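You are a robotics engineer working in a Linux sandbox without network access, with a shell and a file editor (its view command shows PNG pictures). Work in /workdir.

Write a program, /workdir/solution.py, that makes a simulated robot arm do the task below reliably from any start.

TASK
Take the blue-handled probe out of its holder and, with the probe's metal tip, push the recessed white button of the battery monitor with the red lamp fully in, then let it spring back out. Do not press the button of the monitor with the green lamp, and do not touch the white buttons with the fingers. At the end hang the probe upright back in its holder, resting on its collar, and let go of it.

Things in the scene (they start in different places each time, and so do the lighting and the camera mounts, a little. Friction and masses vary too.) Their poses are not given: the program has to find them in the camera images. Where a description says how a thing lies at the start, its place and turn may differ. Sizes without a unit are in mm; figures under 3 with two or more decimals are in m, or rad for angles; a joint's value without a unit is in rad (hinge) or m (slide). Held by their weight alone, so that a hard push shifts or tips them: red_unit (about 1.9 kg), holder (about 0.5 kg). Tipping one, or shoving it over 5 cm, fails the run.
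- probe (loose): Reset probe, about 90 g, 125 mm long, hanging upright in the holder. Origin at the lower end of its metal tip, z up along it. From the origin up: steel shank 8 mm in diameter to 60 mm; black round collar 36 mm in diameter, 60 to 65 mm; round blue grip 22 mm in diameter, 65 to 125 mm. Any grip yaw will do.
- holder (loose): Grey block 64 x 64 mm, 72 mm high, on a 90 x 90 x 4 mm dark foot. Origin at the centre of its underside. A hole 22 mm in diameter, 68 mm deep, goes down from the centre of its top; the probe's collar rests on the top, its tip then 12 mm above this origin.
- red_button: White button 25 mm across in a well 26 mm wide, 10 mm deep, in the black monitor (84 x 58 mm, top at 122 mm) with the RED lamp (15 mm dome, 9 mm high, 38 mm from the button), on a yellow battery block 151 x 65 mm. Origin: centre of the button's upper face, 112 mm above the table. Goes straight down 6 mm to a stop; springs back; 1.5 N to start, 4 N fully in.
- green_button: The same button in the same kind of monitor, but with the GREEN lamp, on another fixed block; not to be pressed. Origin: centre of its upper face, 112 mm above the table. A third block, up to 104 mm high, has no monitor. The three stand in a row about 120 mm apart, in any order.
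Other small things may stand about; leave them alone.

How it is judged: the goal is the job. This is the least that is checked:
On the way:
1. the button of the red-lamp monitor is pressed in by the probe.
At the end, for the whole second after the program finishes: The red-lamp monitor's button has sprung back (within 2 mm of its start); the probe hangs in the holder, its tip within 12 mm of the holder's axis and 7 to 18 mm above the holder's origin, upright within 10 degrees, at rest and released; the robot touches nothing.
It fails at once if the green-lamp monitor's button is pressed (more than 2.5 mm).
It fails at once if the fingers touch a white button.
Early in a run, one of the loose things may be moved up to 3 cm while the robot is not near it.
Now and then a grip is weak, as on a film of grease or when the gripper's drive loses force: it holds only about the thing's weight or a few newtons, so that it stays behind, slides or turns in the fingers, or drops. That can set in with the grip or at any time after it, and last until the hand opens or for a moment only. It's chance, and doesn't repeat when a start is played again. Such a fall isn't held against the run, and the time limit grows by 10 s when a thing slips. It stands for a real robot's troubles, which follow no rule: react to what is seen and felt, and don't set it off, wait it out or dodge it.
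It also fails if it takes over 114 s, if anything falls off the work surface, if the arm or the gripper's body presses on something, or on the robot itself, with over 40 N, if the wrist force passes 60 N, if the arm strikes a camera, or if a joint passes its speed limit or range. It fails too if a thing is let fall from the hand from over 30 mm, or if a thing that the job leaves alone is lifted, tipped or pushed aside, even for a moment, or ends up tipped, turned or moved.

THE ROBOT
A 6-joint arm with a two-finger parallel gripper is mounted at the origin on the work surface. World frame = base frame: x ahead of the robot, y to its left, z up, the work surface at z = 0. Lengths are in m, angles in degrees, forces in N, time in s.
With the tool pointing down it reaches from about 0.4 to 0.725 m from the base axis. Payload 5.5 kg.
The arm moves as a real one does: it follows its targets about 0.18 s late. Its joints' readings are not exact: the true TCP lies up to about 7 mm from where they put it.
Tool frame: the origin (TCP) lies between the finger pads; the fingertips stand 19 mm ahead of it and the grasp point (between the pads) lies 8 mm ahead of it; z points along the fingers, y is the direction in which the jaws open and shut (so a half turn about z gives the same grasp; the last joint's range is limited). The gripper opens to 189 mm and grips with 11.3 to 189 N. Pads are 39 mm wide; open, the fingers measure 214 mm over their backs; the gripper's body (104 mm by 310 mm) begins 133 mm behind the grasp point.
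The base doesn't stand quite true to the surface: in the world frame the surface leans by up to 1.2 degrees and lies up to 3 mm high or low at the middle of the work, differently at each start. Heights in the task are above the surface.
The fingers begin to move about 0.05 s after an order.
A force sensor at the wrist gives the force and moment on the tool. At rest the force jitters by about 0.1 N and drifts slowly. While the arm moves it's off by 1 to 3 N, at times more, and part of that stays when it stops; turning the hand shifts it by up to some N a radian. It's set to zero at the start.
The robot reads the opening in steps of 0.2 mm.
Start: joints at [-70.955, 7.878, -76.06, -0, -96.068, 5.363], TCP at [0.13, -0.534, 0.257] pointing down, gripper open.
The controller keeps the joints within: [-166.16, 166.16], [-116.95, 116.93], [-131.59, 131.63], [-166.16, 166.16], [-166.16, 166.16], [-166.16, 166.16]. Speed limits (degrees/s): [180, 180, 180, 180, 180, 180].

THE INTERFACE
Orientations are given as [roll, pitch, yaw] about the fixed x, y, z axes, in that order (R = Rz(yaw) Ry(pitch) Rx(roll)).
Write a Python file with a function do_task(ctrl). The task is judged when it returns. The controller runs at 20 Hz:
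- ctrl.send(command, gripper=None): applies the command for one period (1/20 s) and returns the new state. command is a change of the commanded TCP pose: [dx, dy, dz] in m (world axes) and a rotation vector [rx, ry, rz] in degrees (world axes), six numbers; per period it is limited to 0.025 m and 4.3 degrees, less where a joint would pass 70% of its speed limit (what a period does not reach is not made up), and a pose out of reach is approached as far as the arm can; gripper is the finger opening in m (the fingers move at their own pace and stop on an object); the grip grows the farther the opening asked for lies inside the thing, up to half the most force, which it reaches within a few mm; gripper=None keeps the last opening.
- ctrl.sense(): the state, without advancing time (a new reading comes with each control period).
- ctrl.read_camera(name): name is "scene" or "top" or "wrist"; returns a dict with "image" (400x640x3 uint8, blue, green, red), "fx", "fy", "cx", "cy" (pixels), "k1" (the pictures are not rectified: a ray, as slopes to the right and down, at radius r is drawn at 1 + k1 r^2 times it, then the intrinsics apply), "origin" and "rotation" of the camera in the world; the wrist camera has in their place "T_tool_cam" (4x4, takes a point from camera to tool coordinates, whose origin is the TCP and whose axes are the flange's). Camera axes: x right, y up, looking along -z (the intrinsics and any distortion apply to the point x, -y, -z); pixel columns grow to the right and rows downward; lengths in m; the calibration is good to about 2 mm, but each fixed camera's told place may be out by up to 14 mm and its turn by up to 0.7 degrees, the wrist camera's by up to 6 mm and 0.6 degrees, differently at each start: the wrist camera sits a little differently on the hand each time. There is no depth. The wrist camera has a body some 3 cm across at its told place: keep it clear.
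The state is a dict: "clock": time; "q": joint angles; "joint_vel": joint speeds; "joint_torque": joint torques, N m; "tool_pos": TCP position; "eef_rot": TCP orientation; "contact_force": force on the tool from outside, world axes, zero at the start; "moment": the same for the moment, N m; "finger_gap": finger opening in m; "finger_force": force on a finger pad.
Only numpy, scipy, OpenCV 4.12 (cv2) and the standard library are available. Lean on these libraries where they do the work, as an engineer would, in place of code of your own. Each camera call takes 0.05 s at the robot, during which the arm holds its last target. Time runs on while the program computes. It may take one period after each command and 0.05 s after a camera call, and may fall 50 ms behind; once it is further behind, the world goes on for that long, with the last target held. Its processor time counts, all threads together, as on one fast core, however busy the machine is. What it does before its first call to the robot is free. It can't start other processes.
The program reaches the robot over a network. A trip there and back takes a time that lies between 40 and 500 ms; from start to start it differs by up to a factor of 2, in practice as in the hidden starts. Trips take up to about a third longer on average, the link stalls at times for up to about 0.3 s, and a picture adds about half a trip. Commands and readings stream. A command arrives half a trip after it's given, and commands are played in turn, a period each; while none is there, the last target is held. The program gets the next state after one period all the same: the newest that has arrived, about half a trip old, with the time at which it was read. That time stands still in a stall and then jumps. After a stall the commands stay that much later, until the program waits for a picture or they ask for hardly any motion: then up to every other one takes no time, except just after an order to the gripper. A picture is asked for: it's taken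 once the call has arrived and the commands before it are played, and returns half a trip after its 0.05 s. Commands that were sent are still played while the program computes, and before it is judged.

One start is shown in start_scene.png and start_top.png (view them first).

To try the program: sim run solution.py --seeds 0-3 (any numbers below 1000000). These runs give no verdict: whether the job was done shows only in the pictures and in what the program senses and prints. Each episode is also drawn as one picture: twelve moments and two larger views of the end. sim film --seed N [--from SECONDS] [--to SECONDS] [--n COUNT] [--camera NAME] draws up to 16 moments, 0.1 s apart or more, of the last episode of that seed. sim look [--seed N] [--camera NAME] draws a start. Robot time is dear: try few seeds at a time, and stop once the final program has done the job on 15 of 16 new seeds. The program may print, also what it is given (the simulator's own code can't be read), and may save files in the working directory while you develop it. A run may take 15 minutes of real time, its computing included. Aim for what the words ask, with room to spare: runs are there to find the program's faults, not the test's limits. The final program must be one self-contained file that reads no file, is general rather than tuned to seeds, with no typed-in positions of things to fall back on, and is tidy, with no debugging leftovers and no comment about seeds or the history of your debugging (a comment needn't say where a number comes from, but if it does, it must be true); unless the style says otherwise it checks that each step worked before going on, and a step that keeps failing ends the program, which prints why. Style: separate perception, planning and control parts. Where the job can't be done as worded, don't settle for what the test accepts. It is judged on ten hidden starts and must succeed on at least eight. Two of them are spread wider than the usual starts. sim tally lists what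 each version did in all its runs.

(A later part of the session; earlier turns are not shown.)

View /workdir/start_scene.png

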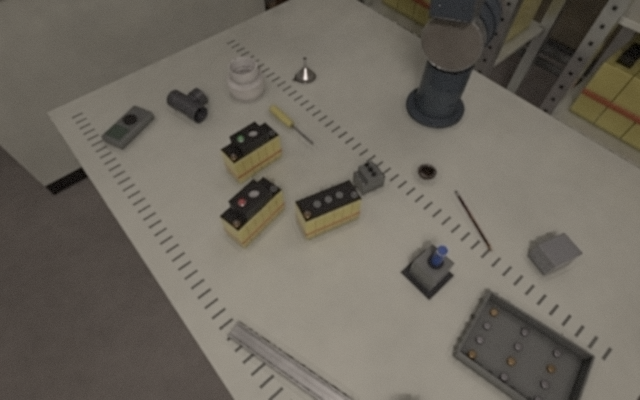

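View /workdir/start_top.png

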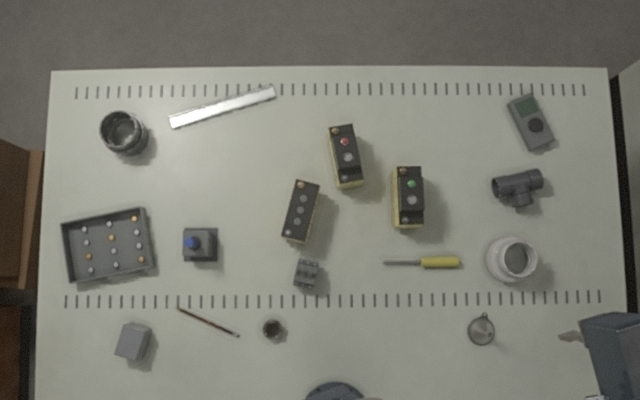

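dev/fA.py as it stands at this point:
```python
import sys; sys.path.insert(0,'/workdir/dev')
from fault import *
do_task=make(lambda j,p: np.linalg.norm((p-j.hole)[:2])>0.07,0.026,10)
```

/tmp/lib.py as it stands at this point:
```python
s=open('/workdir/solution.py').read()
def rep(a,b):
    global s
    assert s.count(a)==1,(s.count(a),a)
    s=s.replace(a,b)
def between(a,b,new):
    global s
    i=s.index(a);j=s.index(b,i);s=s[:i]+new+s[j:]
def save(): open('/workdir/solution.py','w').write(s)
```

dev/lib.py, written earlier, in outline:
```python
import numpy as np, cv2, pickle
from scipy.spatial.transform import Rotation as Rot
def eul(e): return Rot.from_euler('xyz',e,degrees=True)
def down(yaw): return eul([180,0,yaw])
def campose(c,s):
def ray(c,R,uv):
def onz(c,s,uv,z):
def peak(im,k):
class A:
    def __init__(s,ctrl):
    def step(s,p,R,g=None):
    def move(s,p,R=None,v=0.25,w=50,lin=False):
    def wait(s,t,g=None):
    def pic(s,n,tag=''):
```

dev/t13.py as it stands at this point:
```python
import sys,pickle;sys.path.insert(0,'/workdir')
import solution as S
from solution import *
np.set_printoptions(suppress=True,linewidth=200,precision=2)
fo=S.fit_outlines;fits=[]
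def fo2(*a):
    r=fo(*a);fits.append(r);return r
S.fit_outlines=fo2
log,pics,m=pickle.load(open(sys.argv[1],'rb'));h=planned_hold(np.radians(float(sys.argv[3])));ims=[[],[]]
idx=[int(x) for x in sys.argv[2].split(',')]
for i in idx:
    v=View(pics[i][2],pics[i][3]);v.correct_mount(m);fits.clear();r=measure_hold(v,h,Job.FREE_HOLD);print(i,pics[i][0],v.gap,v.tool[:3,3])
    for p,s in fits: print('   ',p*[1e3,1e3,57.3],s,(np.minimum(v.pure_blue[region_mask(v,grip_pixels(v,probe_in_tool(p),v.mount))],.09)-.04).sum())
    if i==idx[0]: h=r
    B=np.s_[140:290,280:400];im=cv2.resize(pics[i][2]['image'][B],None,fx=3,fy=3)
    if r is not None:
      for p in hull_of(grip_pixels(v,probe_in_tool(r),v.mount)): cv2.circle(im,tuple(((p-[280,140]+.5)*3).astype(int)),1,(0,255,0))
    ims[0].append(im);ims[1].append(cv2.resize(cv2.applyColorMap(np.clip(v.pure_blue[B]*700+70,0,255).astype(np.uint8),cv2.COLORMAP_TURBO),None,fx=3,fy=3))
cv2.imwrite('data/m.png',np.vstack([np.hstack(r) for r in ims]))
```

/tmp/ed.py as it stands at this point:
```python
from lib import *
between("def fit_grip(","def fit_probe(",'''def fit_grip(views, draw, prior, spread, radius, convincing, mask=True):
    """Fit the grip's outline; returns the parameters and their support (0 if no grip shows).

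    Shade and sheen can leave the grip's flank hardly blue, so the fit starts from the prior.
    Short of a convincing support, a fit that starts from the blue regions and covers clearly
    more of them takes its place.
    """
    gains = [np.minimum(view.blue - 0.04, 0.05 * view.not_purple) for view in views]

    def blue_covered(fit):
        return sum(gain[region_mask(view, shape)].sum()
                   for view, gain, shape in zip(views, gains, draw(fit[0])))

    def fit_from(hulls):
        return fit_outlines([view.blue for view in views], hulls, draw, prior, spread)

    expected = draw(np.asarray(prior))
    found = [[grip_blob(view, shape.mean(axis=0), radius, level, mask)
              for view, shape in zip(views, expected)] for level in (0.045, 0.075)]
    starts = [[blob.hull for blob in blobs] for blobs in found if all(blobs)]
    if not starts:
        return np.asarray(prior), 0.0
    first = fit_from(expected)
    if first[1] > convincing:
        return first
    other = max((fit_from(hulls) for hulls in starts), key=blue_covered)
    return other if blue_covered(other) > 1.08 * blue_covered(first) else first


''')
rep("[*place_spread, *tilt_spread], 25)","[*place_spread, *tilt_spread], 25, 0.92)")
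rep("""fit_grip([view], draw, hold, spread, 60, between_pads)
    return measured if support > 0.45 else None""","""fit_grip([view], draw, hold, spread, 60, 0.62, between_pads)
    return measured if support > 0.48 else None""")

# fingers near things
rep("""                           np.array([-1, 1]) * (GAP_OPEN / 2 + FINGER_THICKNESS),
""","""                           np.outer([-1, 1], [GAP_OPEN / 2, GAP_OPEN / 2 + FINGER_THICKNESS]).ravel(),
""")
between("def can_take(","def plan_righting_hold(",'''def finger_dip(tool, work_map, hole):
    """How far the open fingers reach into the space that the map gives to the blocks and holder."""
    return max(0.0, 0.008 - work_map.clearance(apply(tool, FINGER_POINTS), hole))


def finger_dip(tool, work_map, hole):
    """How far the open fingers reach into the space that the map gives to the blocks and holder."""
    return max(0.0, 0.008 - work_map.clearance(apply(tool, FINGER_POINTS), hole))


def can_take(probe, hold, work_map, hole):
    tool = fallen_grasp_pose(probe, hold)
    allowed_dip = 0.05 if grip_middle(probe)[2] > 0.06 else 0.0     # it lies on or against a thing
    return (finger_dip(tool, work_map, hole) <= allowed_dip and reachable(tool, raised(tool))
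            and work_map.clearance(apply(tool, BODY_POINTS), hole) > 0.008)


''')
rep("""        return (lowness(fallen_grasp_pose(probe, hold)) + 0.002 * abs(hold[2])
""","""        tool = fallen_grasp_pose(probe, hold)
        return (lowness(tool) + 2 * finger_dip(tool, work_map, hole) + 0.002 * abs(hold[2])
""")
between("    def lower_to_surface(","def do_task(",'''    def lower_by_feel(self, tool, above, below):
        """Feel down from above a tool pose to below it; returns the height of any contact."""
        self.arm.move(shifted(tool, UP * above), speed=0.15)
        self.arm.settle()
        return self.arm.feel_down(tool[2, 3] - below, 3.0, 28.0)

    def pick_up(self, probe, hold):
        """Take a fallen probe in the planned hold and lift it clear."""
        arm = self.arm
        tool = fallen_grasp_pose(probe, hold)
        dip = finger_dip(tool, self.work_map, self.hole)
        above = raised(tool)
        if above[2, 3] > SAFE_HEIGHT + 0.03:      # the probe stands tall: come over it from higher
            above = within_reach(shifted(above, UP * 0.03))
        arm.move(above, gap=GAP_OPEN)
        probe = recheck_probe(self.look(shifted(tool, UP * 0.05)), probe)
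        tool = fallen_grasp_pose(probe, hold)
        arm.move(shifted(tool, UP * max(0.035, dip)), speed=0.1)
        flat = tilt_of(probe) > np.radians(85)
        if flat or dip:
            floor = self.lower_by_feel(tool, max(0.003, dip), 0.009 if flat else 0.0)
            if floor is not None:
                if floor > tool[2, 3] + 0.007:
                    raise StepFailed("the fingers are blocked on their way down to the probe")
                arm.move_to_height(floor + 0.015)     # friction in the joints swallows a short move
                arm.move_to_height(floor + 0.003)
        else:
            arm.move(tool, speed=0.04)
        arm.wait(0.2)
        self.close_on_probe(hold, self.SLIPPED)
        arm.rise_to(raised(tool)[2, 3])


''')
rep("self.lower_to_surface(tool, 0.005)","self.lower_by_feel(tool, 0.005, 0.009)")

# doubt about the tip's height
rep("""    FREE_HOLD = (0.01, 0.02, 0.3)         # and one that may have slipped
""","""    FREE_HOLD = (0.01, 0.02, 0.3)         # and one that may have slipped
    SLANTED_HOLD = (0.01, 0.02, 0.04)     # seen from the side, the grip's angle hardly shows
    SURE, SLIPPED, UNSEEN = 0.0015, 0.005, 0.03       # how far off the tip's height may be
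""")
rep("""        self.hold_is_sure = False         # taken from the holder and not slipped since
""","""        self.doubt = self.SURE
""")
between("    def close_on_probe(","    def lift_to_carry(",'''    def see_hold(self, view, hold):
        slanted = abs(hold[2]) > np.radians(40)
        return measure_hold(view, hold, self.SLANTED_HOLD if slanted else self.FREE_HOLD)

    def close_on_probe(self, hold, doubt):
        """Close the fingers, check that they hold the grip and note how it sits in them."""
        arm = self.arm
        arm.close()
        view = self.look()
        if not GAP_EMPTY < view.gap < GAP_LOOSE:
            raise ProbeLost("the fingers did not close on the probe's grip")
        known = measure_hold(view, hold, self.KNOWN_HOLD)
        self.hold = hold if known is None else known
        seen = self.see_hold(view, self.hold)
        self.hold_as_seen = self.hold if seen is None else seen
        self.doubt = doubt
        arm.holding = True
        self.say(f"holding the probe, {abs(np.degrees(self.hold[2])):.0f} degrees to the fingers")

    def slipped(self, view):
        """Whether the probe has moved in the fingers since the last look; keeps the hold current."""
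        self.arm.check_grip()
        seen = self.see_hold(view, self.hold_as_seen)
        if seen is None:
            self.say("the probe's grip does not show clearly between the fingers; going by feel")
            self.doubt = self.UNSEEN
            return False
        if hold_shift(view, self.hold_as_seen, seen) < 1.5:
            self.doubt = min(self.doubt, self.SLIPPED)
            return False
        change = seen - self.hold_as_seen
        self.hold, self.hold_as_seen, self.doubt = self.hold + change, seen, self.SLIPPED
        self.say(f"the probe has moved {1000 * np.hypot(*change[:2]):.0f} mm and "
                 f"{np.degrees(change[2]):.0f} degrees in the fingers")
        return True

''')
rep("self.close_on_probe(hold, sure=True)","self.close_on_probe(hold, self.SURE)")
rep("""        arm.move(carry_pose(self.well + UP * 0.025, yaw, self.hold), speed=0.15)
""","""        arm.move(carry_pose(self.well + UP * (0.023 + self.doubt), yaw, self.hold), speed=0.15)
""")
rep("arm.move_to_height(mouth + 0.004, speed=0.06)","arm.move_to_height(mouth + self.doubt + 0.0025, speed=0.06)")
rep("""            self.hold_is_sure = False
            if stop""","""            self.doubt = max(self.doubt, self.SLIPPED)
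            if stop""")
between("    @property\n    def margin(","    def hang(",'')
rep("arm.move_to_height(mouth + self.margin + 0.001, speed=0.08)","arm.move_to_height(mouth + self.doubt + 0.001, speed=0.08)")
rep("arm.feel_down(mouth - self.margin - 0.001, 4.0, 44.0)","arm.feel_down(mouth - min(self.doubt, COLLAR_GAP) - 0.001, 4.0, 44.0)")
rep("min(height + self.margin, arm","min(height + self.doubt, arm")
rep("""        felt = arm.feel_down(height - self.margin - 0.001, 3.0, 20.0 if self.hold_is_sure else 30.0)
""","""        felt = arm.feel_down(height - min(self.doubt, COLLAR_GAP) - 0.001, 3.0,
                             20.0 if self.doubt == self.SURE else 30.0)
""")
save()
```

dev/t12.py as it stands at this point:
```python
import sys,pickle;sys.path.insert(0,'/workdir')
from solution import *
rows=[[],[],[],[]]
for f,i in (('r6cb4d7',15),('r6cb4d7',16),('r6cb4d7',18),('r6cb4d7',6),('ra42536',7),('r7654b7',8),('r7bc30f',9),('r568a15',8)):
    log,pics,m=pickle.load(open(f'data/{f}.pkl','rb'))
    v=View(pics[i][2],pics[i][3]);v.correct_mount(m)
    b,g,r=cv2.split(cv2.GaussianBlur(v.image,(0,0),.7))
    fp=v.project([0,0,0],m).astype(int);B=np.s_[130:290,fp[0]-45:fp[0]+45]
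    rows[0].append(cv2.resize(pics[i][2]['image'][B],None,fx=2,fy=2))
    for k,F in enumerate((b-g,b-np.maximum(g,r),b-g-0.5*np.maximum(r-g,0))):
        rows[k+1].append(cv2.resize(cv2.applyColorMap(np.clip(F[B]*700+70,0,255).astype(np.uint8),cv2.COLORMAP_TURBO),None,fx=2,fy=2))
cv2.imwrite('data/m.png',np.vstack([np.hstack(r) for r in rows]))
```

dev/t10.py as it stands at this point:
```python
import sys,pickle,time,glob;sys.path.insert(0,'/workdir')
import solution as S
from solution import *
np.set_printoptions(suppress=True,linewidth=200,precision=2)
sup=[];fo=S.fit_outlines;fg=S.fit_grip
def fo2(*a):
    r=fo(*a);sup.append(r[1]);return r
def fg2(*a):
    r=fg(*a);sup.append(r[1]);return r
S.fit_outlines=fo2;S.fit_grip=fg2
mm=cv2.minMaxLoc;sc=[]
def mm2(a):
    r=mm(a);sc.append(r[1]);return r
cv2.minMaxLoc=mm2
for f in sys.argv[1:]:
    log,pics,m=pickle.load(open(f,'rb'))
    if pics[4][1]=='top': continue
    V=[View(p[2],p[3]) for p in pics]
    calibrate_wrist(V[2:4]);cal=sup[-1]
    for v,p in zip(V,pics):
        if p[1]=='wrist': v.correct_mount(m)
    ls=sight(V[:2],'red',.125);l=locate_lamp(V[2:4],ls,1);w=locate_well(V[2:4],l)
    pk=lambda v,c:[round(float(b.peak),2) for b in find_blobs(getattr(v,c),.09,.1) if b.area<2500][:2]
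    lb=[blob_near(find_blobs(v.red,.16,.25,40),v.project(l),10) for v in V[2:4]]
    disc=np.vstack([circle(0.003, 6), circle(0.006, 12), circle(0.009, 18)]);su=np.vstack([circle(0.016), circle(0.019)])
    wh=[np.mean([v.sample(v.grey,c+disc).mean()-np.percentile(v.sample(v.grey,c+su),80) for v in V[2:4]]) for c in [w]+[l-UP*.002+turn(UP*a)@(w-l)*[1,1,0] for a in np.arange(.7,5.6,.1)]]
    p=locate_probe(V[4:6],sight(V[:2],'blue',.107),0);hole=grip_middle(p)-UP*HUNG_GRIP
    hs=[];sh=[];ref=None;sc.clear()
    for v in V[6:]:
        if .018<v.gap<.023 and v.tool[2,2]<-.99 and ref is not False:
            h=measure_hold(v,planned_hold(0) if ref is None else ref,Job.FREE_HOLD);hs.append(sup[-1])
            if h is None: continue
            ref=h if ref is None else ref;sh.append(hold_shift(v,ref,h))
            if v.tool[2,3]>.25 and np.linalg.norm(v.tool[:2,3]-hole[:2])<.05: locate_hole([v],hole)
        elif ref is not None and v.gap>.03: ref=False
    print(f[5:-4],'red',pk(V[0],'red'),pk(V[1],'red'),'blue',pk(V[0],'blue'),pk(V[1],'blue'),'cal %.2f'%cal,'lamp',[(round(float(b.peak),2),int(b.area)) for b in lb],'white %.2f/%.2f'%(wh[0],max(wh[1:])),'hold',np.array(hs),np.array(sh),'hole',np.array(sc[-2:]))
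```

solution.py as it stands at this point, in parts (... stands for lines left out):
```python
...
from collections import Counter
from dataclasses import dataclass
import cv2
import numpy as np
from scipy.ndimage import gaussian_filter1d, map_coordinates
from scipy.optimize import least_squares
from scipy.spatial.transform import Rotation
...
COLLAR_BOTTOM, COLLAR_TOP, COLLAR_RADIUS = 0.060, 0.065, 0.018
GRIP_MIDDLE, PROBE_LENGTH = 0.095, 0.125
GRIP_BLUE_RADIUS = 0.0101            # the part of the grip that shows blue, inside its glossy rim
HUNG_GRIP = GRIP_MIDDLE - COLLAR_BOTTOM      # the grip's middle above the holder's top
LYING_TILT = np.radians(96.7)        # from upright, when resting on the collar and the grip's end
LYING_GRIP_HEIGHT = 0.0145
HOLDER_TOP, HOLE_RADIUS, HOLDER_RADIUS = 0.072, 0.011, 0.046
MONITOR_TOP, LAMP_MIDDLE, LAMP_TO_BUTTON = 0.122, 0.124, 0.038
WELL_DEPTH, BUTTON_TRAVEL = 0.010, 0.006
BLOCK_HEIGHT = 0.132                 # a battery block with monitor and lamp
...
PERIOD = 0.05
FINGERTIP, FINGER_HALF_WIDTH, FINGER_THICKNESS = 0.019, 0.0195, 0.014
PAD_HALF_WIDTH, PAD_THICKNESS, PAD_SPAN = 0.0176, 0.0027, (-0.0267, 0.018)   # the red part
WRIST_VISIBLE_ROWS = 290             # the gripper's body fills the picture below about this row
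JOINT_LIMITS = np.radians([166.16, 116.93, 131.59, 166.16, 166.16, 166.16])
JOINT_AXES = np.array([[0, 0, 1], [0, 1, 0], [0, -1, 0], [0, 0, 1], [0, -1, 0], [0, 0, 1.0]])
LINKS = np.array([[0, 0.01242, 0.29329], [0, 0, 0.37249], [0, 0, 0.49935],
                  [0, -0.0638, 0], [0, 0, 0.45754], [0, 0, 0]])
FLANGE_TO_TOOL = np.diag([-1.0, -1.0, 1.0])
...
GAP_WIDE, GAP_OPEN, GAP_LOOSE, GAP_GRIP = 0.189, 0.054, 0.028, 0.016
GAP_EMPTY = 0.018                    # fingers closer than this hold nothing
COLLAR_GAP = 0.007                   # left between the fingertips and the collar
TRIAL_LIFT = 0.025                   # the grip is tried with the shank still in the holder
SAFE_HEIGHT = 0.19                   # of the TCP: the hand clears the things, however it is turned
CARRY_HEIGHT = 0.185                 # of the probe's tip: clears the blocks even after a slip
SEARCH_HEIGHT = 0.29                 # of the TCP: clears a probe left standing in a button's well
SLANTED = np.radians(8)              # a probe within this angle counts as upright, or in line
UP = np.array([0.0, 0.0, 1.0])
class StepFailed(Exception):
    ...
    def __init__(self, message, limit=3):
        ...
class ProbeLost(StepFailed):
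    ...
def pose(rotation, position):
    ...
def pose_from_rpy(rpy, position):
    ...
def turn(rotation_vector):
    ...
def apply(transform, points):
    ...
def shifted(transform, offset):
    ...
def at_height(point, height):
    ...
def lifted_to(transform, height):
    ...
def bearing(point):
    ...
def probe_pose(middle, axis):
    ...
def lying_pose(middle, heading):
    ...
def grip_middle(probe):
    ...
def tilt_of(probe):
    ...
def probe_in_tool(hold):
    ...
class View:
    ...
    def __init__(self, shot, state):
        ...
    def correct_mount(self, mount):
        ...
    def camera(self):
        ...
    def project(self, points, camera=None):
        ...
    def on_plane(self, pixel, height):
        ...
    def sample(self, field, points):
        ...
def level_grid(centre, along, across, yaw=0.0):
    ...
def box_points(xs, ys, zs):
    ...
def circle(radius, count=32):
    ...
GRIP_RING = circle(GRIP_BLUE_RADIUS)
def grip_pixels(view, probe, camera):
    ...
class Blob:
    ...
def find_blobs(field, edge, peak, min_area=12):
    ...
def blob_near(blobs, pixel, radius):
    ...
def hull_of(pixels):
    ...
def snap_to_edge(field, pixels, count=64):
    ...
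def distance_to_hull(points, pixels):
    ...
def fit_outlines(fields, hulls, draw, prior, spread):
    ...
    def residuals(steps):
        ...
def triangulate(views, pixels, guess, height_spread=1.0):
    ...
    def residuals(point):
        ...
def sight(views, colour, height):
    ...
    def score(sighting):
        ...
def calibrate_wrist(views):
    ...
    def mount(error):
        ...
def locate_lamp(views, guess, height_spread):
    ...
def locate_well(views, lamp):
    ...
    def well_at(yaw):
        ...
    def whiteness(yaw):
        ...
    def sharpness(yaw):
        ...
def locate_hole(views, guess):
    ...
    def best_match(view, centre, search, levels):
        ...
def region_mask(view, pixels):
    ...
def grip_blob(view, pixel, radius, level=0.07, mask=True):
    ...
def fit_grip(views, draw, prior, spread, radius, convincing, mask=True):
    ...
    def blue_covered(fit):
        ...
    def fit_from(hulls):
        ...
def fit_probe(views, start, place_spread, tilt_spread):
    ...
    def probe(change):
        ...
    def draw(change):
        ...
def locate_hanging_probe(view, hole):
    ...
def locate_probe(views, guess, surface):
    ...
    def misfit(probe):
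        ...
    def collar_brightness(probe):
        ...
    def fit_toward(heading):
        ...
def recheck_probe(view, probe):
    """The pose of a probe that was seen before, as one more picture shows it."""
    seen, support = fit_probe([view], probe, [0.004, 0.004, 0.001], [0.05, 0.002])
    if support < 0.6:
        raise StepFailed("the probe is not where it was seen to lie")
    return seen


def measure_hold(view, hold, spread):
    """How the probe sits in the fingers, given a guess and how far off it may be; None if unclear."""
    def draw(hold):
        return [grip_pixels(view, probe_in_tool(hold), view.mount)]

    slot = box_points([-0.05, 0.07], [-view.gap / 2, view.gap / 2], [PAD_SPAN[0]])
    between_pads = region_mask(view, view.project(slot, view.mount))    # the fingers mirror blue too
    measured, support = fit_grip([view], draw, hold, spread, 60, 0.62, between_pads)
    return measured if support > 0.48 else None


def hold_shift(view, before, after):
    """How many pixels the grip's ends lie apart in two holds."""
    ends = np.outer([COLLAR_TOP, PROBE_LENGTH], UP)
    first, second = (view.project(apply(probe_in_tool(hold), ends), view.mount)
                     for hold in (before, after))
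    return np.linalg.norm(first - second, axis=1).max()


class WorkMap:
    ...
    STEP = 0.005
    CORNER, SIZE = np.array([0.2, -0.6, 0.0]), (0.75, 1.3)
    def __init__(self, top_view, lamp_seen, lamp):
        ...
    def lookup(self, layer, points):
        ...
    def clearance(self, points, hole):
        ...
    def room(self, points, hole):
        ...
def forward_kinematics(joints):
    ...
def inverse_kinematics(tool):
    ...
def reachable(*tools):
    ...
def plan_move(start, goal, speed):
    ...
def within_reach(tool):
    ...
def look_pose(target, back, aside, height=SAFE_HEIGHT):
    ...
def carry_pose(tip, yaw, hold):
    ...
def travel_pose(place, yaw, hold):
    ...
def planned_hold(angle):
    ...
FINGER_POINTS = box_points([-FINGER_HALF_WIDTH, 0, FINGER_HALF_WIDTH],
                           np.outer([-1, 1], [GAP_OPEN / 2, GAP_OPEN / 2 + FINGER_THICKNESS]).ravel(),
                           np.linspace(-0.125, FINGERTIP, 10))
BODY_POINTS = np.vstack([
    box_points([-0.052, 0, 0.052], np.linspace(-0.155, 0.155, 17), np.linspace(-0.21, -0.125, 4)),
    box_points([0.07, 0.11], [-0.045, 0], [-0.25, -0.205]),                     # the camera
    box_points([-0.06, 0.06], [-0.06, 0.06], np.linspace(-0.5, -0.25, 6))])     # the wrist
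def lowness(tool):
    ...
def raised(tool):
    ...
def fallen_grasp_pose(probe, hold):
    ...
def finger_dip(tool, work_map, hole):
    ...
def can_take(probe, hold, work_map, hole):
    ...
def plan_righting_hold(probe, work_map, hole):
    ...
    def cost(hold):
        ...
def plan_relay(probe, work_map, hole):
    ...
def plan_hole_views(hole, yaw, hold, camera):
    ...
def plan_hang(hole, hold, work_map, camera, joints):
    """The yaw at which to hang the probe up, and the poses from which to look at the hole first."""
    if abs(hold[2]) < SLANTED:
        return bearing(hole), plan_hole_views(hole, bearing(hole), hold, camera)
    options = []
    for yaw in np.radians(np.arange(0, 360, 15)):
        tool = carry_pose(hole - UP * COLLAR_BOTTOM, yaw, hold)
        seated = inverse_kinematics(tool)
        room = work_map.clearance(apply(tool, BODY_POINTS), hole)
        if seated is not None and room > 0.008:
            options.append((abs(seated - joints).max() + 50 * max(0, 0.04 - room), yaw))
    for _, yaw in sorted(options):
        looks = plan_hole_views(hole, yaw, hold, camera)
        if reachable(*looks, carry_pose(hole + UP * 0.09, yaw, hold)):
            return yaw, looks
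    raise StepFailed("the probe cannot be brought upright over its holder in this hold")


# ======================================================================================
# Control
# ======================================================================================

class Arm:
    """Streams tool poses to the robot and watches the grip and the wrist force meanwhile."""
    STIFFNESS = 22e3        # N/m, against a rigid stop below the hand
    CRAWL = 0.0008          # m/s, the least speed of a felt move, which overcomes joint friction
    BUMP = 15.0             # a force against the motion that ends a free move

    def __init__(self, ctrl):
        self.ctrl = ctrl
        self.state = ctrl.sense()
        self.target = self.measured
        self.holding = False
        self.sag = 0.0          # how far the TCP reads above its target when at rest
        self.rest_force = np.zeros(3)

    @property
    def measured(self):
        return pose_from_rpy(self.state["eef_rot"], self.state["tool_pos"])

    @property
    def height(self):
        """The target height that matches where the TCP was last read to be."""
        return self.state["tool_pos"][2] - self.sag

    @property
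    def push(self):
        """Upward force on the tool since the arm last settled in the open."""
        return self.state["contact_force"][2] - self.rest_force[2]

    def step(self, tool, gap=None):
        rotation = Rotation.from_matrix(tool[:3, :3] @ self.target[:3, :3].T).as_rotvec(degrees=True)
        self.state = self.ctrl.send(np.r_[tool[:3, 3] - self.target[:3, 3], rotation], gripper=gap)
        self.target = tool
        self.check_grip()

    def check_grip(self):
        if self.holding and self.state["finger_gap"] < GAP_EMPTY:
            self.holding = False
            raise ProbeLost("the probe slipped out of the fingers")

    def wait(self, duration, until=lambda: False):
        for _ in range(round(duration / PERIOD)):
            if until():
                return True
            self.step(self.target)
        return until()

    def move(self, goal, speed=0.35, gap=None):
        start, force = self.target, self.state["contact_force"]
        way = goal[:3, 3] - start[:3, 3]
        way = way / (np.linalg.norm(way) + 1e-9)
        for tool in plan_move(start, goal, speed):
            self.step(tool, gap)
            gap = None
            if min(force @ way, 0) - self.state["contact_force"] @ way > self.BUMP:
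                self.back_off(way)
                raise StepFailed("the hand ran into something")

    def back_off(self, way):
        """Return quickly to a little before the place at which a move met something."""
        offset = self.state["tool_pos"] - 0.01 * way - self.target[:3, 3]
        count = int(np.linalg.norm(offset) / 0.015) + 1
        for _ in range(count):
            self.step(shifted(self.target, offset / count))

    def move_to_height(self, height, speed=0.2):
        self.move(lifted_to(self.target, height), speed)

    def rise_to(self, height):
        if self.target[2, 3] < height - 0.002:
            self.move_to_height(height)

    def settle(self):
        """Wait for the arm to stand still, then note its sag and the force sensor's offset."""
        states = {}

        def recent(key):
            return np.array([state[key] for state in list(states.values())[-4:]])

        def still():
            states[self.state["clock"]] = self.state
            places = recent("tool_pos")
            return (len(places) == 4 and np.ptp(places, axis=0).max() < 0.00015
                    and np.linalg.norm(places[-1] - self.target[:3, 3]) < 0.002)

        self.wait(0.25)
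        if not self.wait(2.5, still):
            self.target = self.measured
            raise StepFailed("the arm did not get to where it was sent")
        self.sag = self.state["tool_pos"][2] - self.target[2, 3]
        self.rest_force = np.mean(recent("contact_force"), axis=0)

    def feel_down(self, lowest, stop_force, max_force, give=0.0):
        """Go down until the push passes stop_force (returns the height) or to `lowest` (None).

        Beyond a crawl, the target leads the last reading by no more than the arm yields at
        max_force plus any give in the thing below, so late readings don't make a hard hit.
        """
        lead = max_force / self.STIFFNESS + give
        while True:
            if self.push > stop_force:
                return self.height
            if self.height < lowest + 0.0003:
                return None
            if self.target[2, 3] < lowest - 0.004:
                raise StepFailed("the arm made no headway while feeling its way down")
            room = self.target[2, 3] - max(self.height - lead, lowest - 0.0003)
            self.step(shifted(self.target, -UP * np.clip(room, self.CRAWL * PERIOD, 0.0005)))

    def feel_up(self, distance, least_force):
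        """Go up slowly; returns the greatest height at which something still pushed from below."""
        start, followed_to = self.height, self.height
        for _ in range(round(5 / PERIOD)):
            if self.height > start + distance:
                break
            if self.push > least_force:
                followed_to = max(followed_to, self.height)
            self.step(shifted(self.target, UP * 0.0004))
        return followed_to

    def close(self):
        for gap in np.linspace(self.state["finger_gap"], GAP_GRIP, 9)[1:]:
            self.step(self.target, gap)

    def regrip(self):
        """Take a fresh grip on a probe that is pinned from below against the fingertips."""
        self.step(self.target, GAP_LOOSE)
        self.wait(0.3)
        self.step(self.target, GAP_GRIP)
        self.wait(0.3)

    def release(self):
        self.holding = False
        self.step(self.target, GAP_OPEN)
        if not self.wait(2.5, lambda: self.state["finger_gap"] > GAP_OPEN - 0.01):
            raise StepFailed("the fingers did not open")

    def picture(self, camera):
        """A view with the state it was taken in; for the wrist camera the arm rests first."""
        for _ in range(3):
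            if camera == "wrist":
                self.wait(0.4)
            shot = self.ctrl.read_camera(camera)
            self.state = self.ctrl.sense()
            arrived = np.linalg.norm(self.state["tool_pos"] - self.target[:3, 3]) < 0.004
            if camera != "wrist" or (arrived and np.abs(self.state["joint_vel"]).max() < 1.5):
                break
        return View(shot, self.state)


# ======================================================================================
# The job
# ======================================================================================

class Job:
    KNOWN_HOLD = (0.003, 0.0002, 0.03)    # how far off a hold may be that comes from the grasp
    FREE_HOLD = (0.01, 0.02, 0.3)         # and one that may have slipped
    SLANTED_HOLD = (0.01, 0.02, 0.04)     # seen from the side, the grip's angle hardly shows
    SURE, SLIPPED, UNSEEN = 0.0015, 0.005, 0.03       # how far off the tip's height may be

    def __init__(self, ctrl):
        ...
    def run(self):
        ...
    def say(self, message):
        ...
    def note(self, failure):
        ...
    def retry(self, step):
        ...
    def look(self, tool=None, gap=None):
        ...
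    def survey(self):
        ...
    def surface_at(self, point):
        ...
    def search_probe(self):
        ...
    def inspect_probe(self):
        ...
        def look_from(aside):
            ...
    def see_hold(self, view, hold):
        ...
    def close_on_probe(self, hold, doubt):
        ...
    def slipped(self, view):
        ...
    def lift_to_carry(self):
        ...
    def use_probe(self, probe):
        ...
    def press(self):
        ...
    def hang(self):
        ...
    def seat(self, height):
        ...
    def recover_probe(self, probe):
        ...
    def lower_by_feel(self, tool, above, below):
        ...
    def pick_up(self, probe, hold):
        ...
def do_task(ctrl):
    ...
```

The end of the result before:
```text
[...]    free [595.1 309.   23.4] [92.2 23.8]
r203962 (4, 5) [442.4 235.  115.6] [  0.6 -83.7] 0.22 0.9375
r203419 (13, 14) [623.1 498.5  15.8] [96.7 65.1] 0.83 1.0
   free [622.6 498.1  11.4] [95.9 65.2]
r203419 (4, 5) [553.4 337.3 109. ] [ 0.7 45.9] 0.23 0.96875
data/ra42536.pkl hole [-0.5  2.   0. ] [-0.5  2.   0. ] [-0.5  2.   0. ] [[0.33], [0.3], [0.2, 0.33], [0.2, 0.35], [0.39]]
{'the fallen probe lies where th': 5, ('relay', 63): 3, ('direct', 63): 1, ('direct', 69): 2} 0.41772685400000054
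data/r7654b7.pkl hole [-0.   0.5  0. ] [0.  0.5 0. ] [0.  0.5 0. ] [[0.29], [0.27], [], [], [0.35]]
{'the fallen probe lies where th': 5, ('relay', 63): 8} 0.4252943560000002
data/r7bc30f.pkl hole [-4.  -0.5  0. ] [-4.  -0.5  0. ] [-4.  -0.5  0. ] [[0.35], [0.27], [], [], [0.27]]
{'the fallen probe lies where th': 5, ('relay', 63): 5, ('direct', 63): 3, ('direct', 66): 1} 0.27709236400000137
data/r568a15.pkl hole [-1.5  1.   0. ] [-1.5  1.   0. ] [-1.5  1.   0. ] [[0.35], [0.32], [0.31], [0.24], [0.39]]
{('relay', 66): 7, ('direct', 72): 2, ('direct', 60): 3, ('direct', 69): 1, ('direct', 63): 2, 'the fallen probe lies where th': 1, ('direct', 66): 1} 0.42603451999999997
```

```bash
cd /workdir && python3 - <<'E'
from solution import *
for r in (0.36,0.38,0.4,0.45,0.55,0.65,0.7,0.725,0.75,0.78):
    p=np.array([r,0,0]);h=planned_hold(0.)
    T=[look_pose(p,.09,.08),look_pose(p,.09,-.04),look_pose(p,.04,.075),look_pose(p,.04,-.035),within_reach(look_pose(p,.07,.075,SEARCH_HEIGHT)),carry_pose(p+UP*.012,0,h),travel_pose(p,0,h),travel_pose(p-[.05,0,0],0,h),carry_pose(p+UP*.147,0,h),carry_pose(p+UP*.106,0,h)]
    print(r,[None if (j:=inverse_kinematics(t)) is None else round(np.degrees(j[4])) for t in T])
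E
grep -h "" /dev/null; sim run dev/fA.py --seeds 12-13
```

```text
0.36 [-96, -97, -93, -93, -105, -81, -101, -103, -97, -92]
0.38 [-95, -95, -92, -92, -104, -80, -100, -102, -96, -91]
0.4 [-93, -94, -91, -91, -103, -79, -99, -101, -95, -90]
0.45 [-91, -91, -89, -89, -101, -78, -98, -99, -94, -89]
0.55 [-88, -88, -88, -88, -99, -78, -98, -98, -94, -89]
0.65 [-89, -88, -90, -90, -101, -82, -102, -100, -97, -92]
0.7 [-90, -90, -92, -92, -103, -85, -106, -102, -101, -95]
0.725 [-91, -91, -94, -94, -104, -87, -109, -104, -103, -98]
0.75 [-92, -92, -96, -96, -107, -89, -112, -106, -107, -101]
0.78 [-94, -94, -99, -99, -110, -92, None, -110, None, -106]
seed 12: ran (87.7 s, 0.57 s of it while the program computed)
  peaks (forces smoothed over 0.04 s; joint_speed as a share of its limit): {'wrist_N': 19.78, 'joint_speed': 0.43}
  printed:
    [  6.3 s] red button's well at [ 0.568  -0.03    0.1296]
    [  9.7 s] probe's grip at [0.5269 0.1341 0.1106], 1 degrees from upright
    [ 12.8 s] holding the probe, 0 degrees to the fingers
       INJECT at 15.7167 [0.52233218 0.05335309 0.27599673]
    [ 17.7 s] the probe slipped out of the fingers
    [ 22.1 s] probe's grip at [0.5268 0.0774 0.0657], 48 degrees from upright
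    [ 29.1 s] holding the probe, 13 degrees to the fingers
    [ 34.1 s] the probe has moved 7 mm and -3 degrees in the fingers
    [ 51.0 s] let go of the probe in the holder, its collar felt to rest
    [ 58.8 s] holding the probe, 0 degrees to the fingers
    [ 73.3 s] pressed: first touch 11.7 mm down the well, stop 6.1 mm further, rebound felt for 5.7 mm
    [ 83.9 s] let go of the probe in the holder, its collar felt to rest
    [ 86.2 s] done: the button was pressed and the probe hangs in its holder
    /workdir/data/r62654e.pkl
seed 13: stopped at 114.01 s: out of time (114.01 s, 1.06 s of it while the program computed)
  peaks (forces smoothed over 0.04 s; joint_speed as a share of its limit): {'wrist_N': 30.7, 'joint_speed': 0.41}
  printed:
    [  7.2 s] red button's well at [ 0.5712 -0.0542  0.1268]
    [ 11.2 s] probe's grip at [0.495  0.1852 0.1129], 0 degrees from upright
    [ 14.6 s] holding the probe, 0 degrees to the fingers
       INJECT at 17.65 [0.50299564 0.11470926 0.2759736 ]
    [ 20.3 s] the probe slipped out of the fingers
    [ 26.1 s] probe's grip at [0.3521 0.1187 0.02  ], 97 degrees from upright
    [ 38.6 s] holding the probe, 97 degrees to the fingers
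    [ 58.8 s] holding the probe, 59 degrees to the fingers
    [ 66.0 s] the probe's grip does not show clearly between the fingers; going by feel
    [ 86.7 s] let go of the probe in the holder, its collar felt to rest
    [ 94.1 s] holding the probe, 0 degrees to the fingers
    [110.2 s] pressed: first touch 10.8 mm down the well, stop 6.1 mm further, rebound felt for 5.2 mm
    /workdir/data/rdb966b.pkl
seed 12 drawn, picture: /workdir/pics/film_24_12.png
seed 13 drawn, picture: /workdir/pics/film_24_13.png
2 run
```

```bash
cd /workdir && python3 - <<'E'
import pickle
log,pics,m=pickle.load(open('data/rdb966b.pkl','rb'))
for i,p in enumerate(pics): print(i,p[0],p[1],p[3]['finger_gap'],p[3]['tool_pos'].round(3))
E
sed -i 's/Job.FREE_HOLD/Job.SLANTED_HOLD if float(sys.argv[3])>40 else Job.FREE_HOLD/; s/np.minimum(v.pure_blue\[region_mask(v,grip_pixels(v,probe_in_tool(p),v.mount))\],.09)-.04/0*p/; s/v.pure_blue\[B\]/v.blue[B]/' dev/t13.py; python3 dev/t13.py data/rdb966b.pkl 14,15,16,17 59
```

View /workdir/data/m.png

```text
0 0.6 top 0.188635 [ 0.13  -0.534  0.257]
1 1.4 scene 0.188635 [ 0.13  -0.534  0.257]
2 5.3 wrist 0.188635 [ 0.527 -0.116  0.19 ]
3 7.2 wrist 0.188635 [0.535 0.004 0.19 ]
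4 9.3 wrist 0.05394 [0.486 0.104 0.19 ]
5 11.2 wrist 0.05394 [0.446 0.206 0.19 ]
6 14.6 wrist 0.02077 [0.495 0.185 0.109]
7 16.1 wrist 0.02077 [0.495 0.185 0.134]
8 19.6 wrist 0.015965 [ 0.521 -0.049  0.276]
9 21.9 wrist 0.188635 [ 0.521 -0.05   0.29 ]
10 24.1 wrist 0.188635 [0.341 0.009 0.291]
11 26.1 wrist 0.188635 [0.312 0.116 0.289]
12 28.9 wrist 0.05394 [0.357 0.119 0.083]
13 38.6 wrist 0.02108 [0.356 0.12  0.03 ]
14 53.0 wrist 0.05394 [0.525 0.361 0.084]
15 58.8 wrist 0.020615 [0.526 0.363 0.038]
16 64.1 wrist 0.020615 [0.539 0.215 0.282]
17 66.0 wrist 0.020615 [0.443 0.189 0.283]
18 83.1 wrist 0.020615 [0.494 0.202 0.164]
19 90.6 wrist 0.05394 [0.484 0.101 0.19 ]
20 94.1 wrist 0.02077 [0.499 0.182 0.109]
21 95.6 wrist 0.02077 [0.499 0.182 0.134]
22 99.0 wrist 0.02077 [ 0.522 -0.049  0.276]
23 113.0 wrist 0.02077 [0.467 0.175 0.277]
14 53.0 0.05394 [0.52 0.36 0.08]
    [-33.55  72.16  59.74] 0.921875 0.0
15 58.8 0.020615 [0.53 0.36 0.04]
    [-8.86 18.52 59.48] 0.578125 0.0
    [-7.81 17.14 59.14] 0.546875 0.0
    [-7.78 17.06 59.13] 0.546875 0.0
16 64.1 0.020615 [0.54 0.22 0.28]
    [-10.24  21.51  58.77] 0.609375 0.0
    [-9.12 19.53 59.03] 0.5625 0.0
    [-9.13 19.55 59.02] 0.5625 0.0
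17 66.0 0.020615 [0.44 0.19 0.28]
    [-12.79  25.84  58.87] 0.4375 0.0
    [-9.63 20.   59.18] 0.4375 0.0
    [-9.84 20.38 59.14] 0.46875 0.0
```

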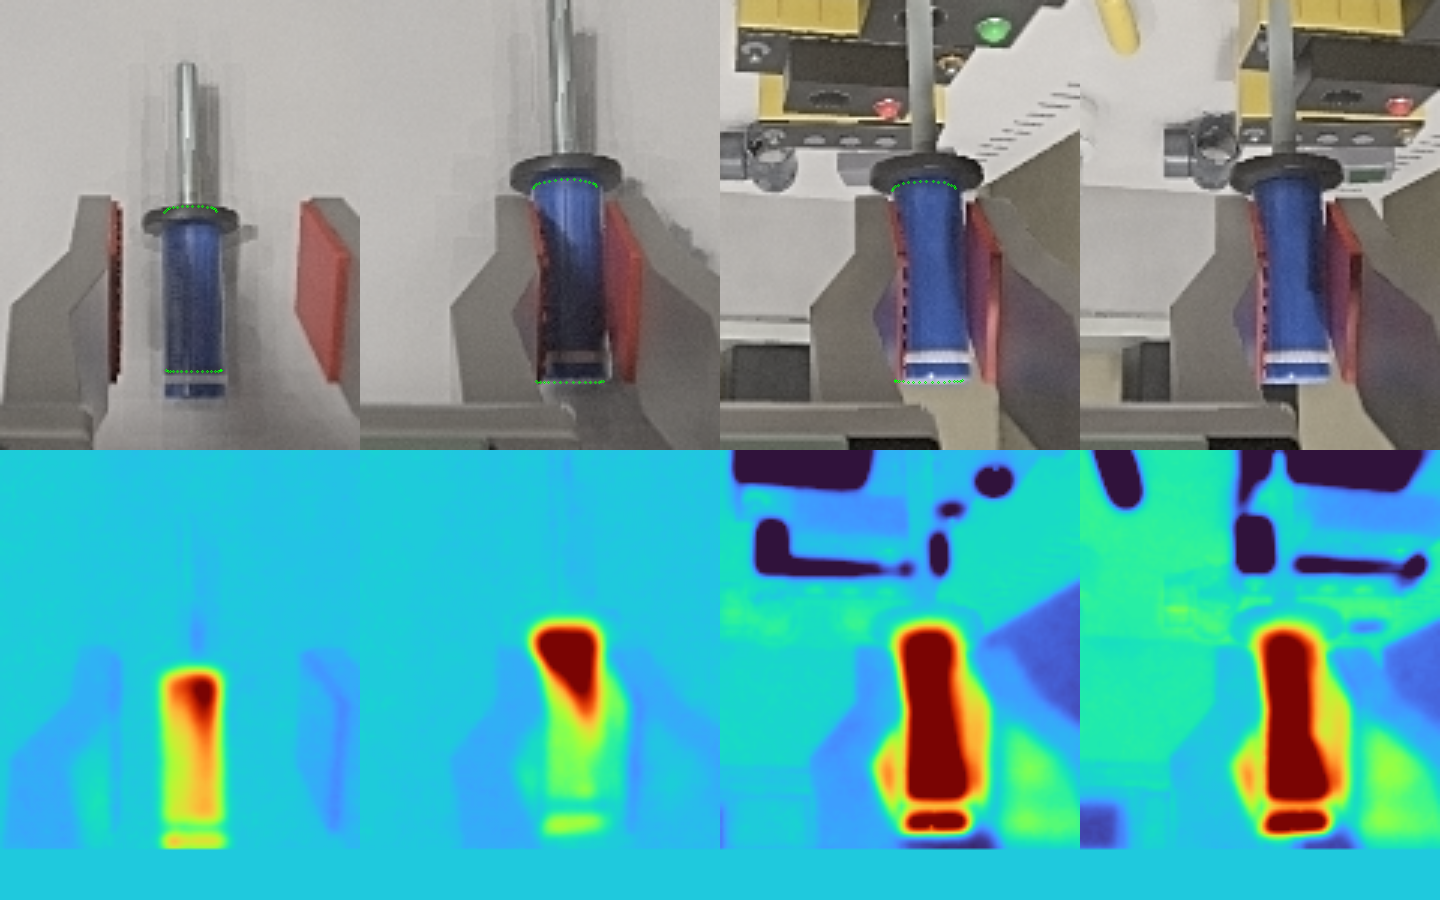

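```bash
cd /workdir && cat > /tmp/ed.py <<'E'
from lib import *
between("def measure_hold(","def hold_shift(",'''def fit_hold(view, hold, spread, slant=0.0, least_support=0.48):
    """How the probe sits in the fingers, or None if unclear.

    spread says how far off the given hold may be, in axes turned by `slant` from the tool's.
    """
    def changed(change):
        return hold + turn(-UP * slant) @ change

    def draw(change):
        return [grip_pixels(view, probe_in_tool(changed(change)), view.mount)]

    slot = box_points([-0.05, 0.07], [-view.gap / 2, view.gap / 2], [PAD_SPAN[0]])
    between_pads = region_mask(view, view.project(slot, view.mount))    # the fingers mirror blue too
    change, support = fit_grip([view], draw, np.zeros(3), spread, 60, 0.62, between_pads)
    return changed(change) if support > least_support else None


def measure_fresh_hold(view, hold):
    """The hold just after a grasp, whose depth in the fingers is known."""
    return fit_hold(view, hold, [0.003, 0.0002, 0.03])


def measure_hold(view, hold):
    """The hold after the probe may have slipped. Seen from its side, only a slide shows well."""
    if abs(hold[2]) > np.radians(40):
        return fit_hold(view, hold, [0.0005, 0.02, 0.02], hold[2], 0.33)
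    return fit_hold(view, hold, [0.01, 0.02, 0.3])


''')
between("    KNOWN_HOLD =","    SURE, SLIPPED","")
between("    def see_hold(","    def close_on_probe(","")
rep("measure_hold(view, hold, self.KNOWN_HOLD)","measure_fresh_hold(view, hold)")
rep("self.see_hold(view, self.hold)","measure_hold(view, self.hold)")
rep("self.see_hold(view, self.hold_as_seen)","measure_hold(view, self.hold_as_seen)")
save()
E
cd /tmp && python3 ed.py && cd /workdir && sed -i 's/,Job.FREE_HOLD)/)/g' dev/t14.py dev/t10.py && python3 dev/t14.py | head -19; python3 - <<'E'
import pickle
import solution as S
from solution import *
np.set_printoptions(suppress=True,linewidth=200,precision=2)
fg=S.fit_grip;sup=[]
def fg2(*a):
    r=fg(*a);sup.append(r[1]);return r
S.fit_grip=fg2
for f,idx,a in (('rdb966b',(15,16,17,18),60),('r6cb4d7',(15,16,17,18),60),('ra74c02',(14,15,16),65)):
    log,pics,m=pickle.load(open(f'data/{f}.pkl','rb'));ref=None
    for i in idx:
        v=View(pics[i][2],pics[i][3]);v.correct_mount(m)
        if ref is None:
            k=measure_fresh_hold(v,planned_hold(np.radians(a)));ref=measure_hold(v,k);print(f,k*[1e3,1e3,57.3])
        h=measure_hold(v,ref);s=sup[-1]
        d=np.r_[np.sin(ref[2]),np.cos(ref[2]),0]
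        print('  ',i,h*[1e3,1e3,57.3],s,'%.2f'%hold_shift(v,ref,h),[None if (x:=measure_hold(v,ref+d*e)) is None else round(float(hold_shift(v,ref,x)),1) for e in (-.02,-.01,.005)])
E
```

```text
r0302b6 0.0/0.73 0.2/0.72 0.2/0.67
r0a7f47 0.0/0.69 0.5/0.69 0.7/0.75
r1412ff 0.0/0.81 0.1/0.81 3.2/0.77 3.8/0.81
r203419 0.0/0.78 0.5/0.66 0.4/0.70 0.5/0.69
r203962 0.0/0.75 0.2/0.72 0.4/0.72 0.4/0.72
r568a15 0.0/0.75 0.4/0.75 0.4/0.78 0.3/0.75
r5fdbcd 0.0/0.83 0.2/0.80 0.0/0.75
r62654e 0.0/0.72 0.1/0.72
r6cb4d7 0.0/0.72 0.2/0.69
r7654b7 0.0/0.73 0.2/0.73 0.6/0.73 0.2/0.73
r7bc30f 0.0/0.73 0.2/0.77 0.5/0.72 0.2/0.75
r9d3c1c 0.0/0.77 0.1/0.77
ra42536 0.0/0.73 0.1/0.72 0.2/0.69 0.1/0.72
ra44283 0.0/0.75 0.0/0.77 0.2/0.78
ra74c02 0.0/0.77 0.3/0.77
rd6087c 0.0/0.77 0.2/0.75
rdb966b 0.0/0.70 0.2/0.69
re2f119 0.0/0.67
re433b0 0.0/0.69 0.2/0.67 0.2/0.73
rdb966b [-7.28 16.15 59.56]
   15 [-7.32 16.09 59.23] 0.546875 0.02 [0.0, 0.0, 0.0]
   16 [-7.57 16.01 59.41] 0.5625 0.29 [0.3, 1.5, 0.3]
   17 [-7.81 15.86 59.47] 0.453125 0.62 [0.7, 1.6, 0.6]
   18 [-7.7 15.9 59.5] 0.5625 0.48 [0.5, 1.6, 0.5]
r6cb4d7 [-6.92 16.15 59.67]
   15 [-6.93 16.12 59.43] 0.546875 0.02 [0.0, 0.0, 0.0]
   16 [-7.39 15.87 59.73] 0.640625 0.60 [0.6, 1.4, 0.6]
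   17 [-7.37 15.87 59.66] 0.640625 0.57 [0.6, 1.4, 0.6]
   18 [-7.05 16.01 59.52] 0.578125 0.17 [0.2, 0.2, 0.2]
ra74c02 [-4.71 15.62 64.4 ]
   14 [-4.74 15.79 63.93] 0.5625 1.57 [1.6, 1.2, 1.5]
   15 [-3.67 16.1  64.13] 0.65625 0.32 [0.3, 5.6, 0.3]
   16 [-3.49 16.16 64.11] 0.6875 0.12 [0.1, 2.7, 5.7]
```

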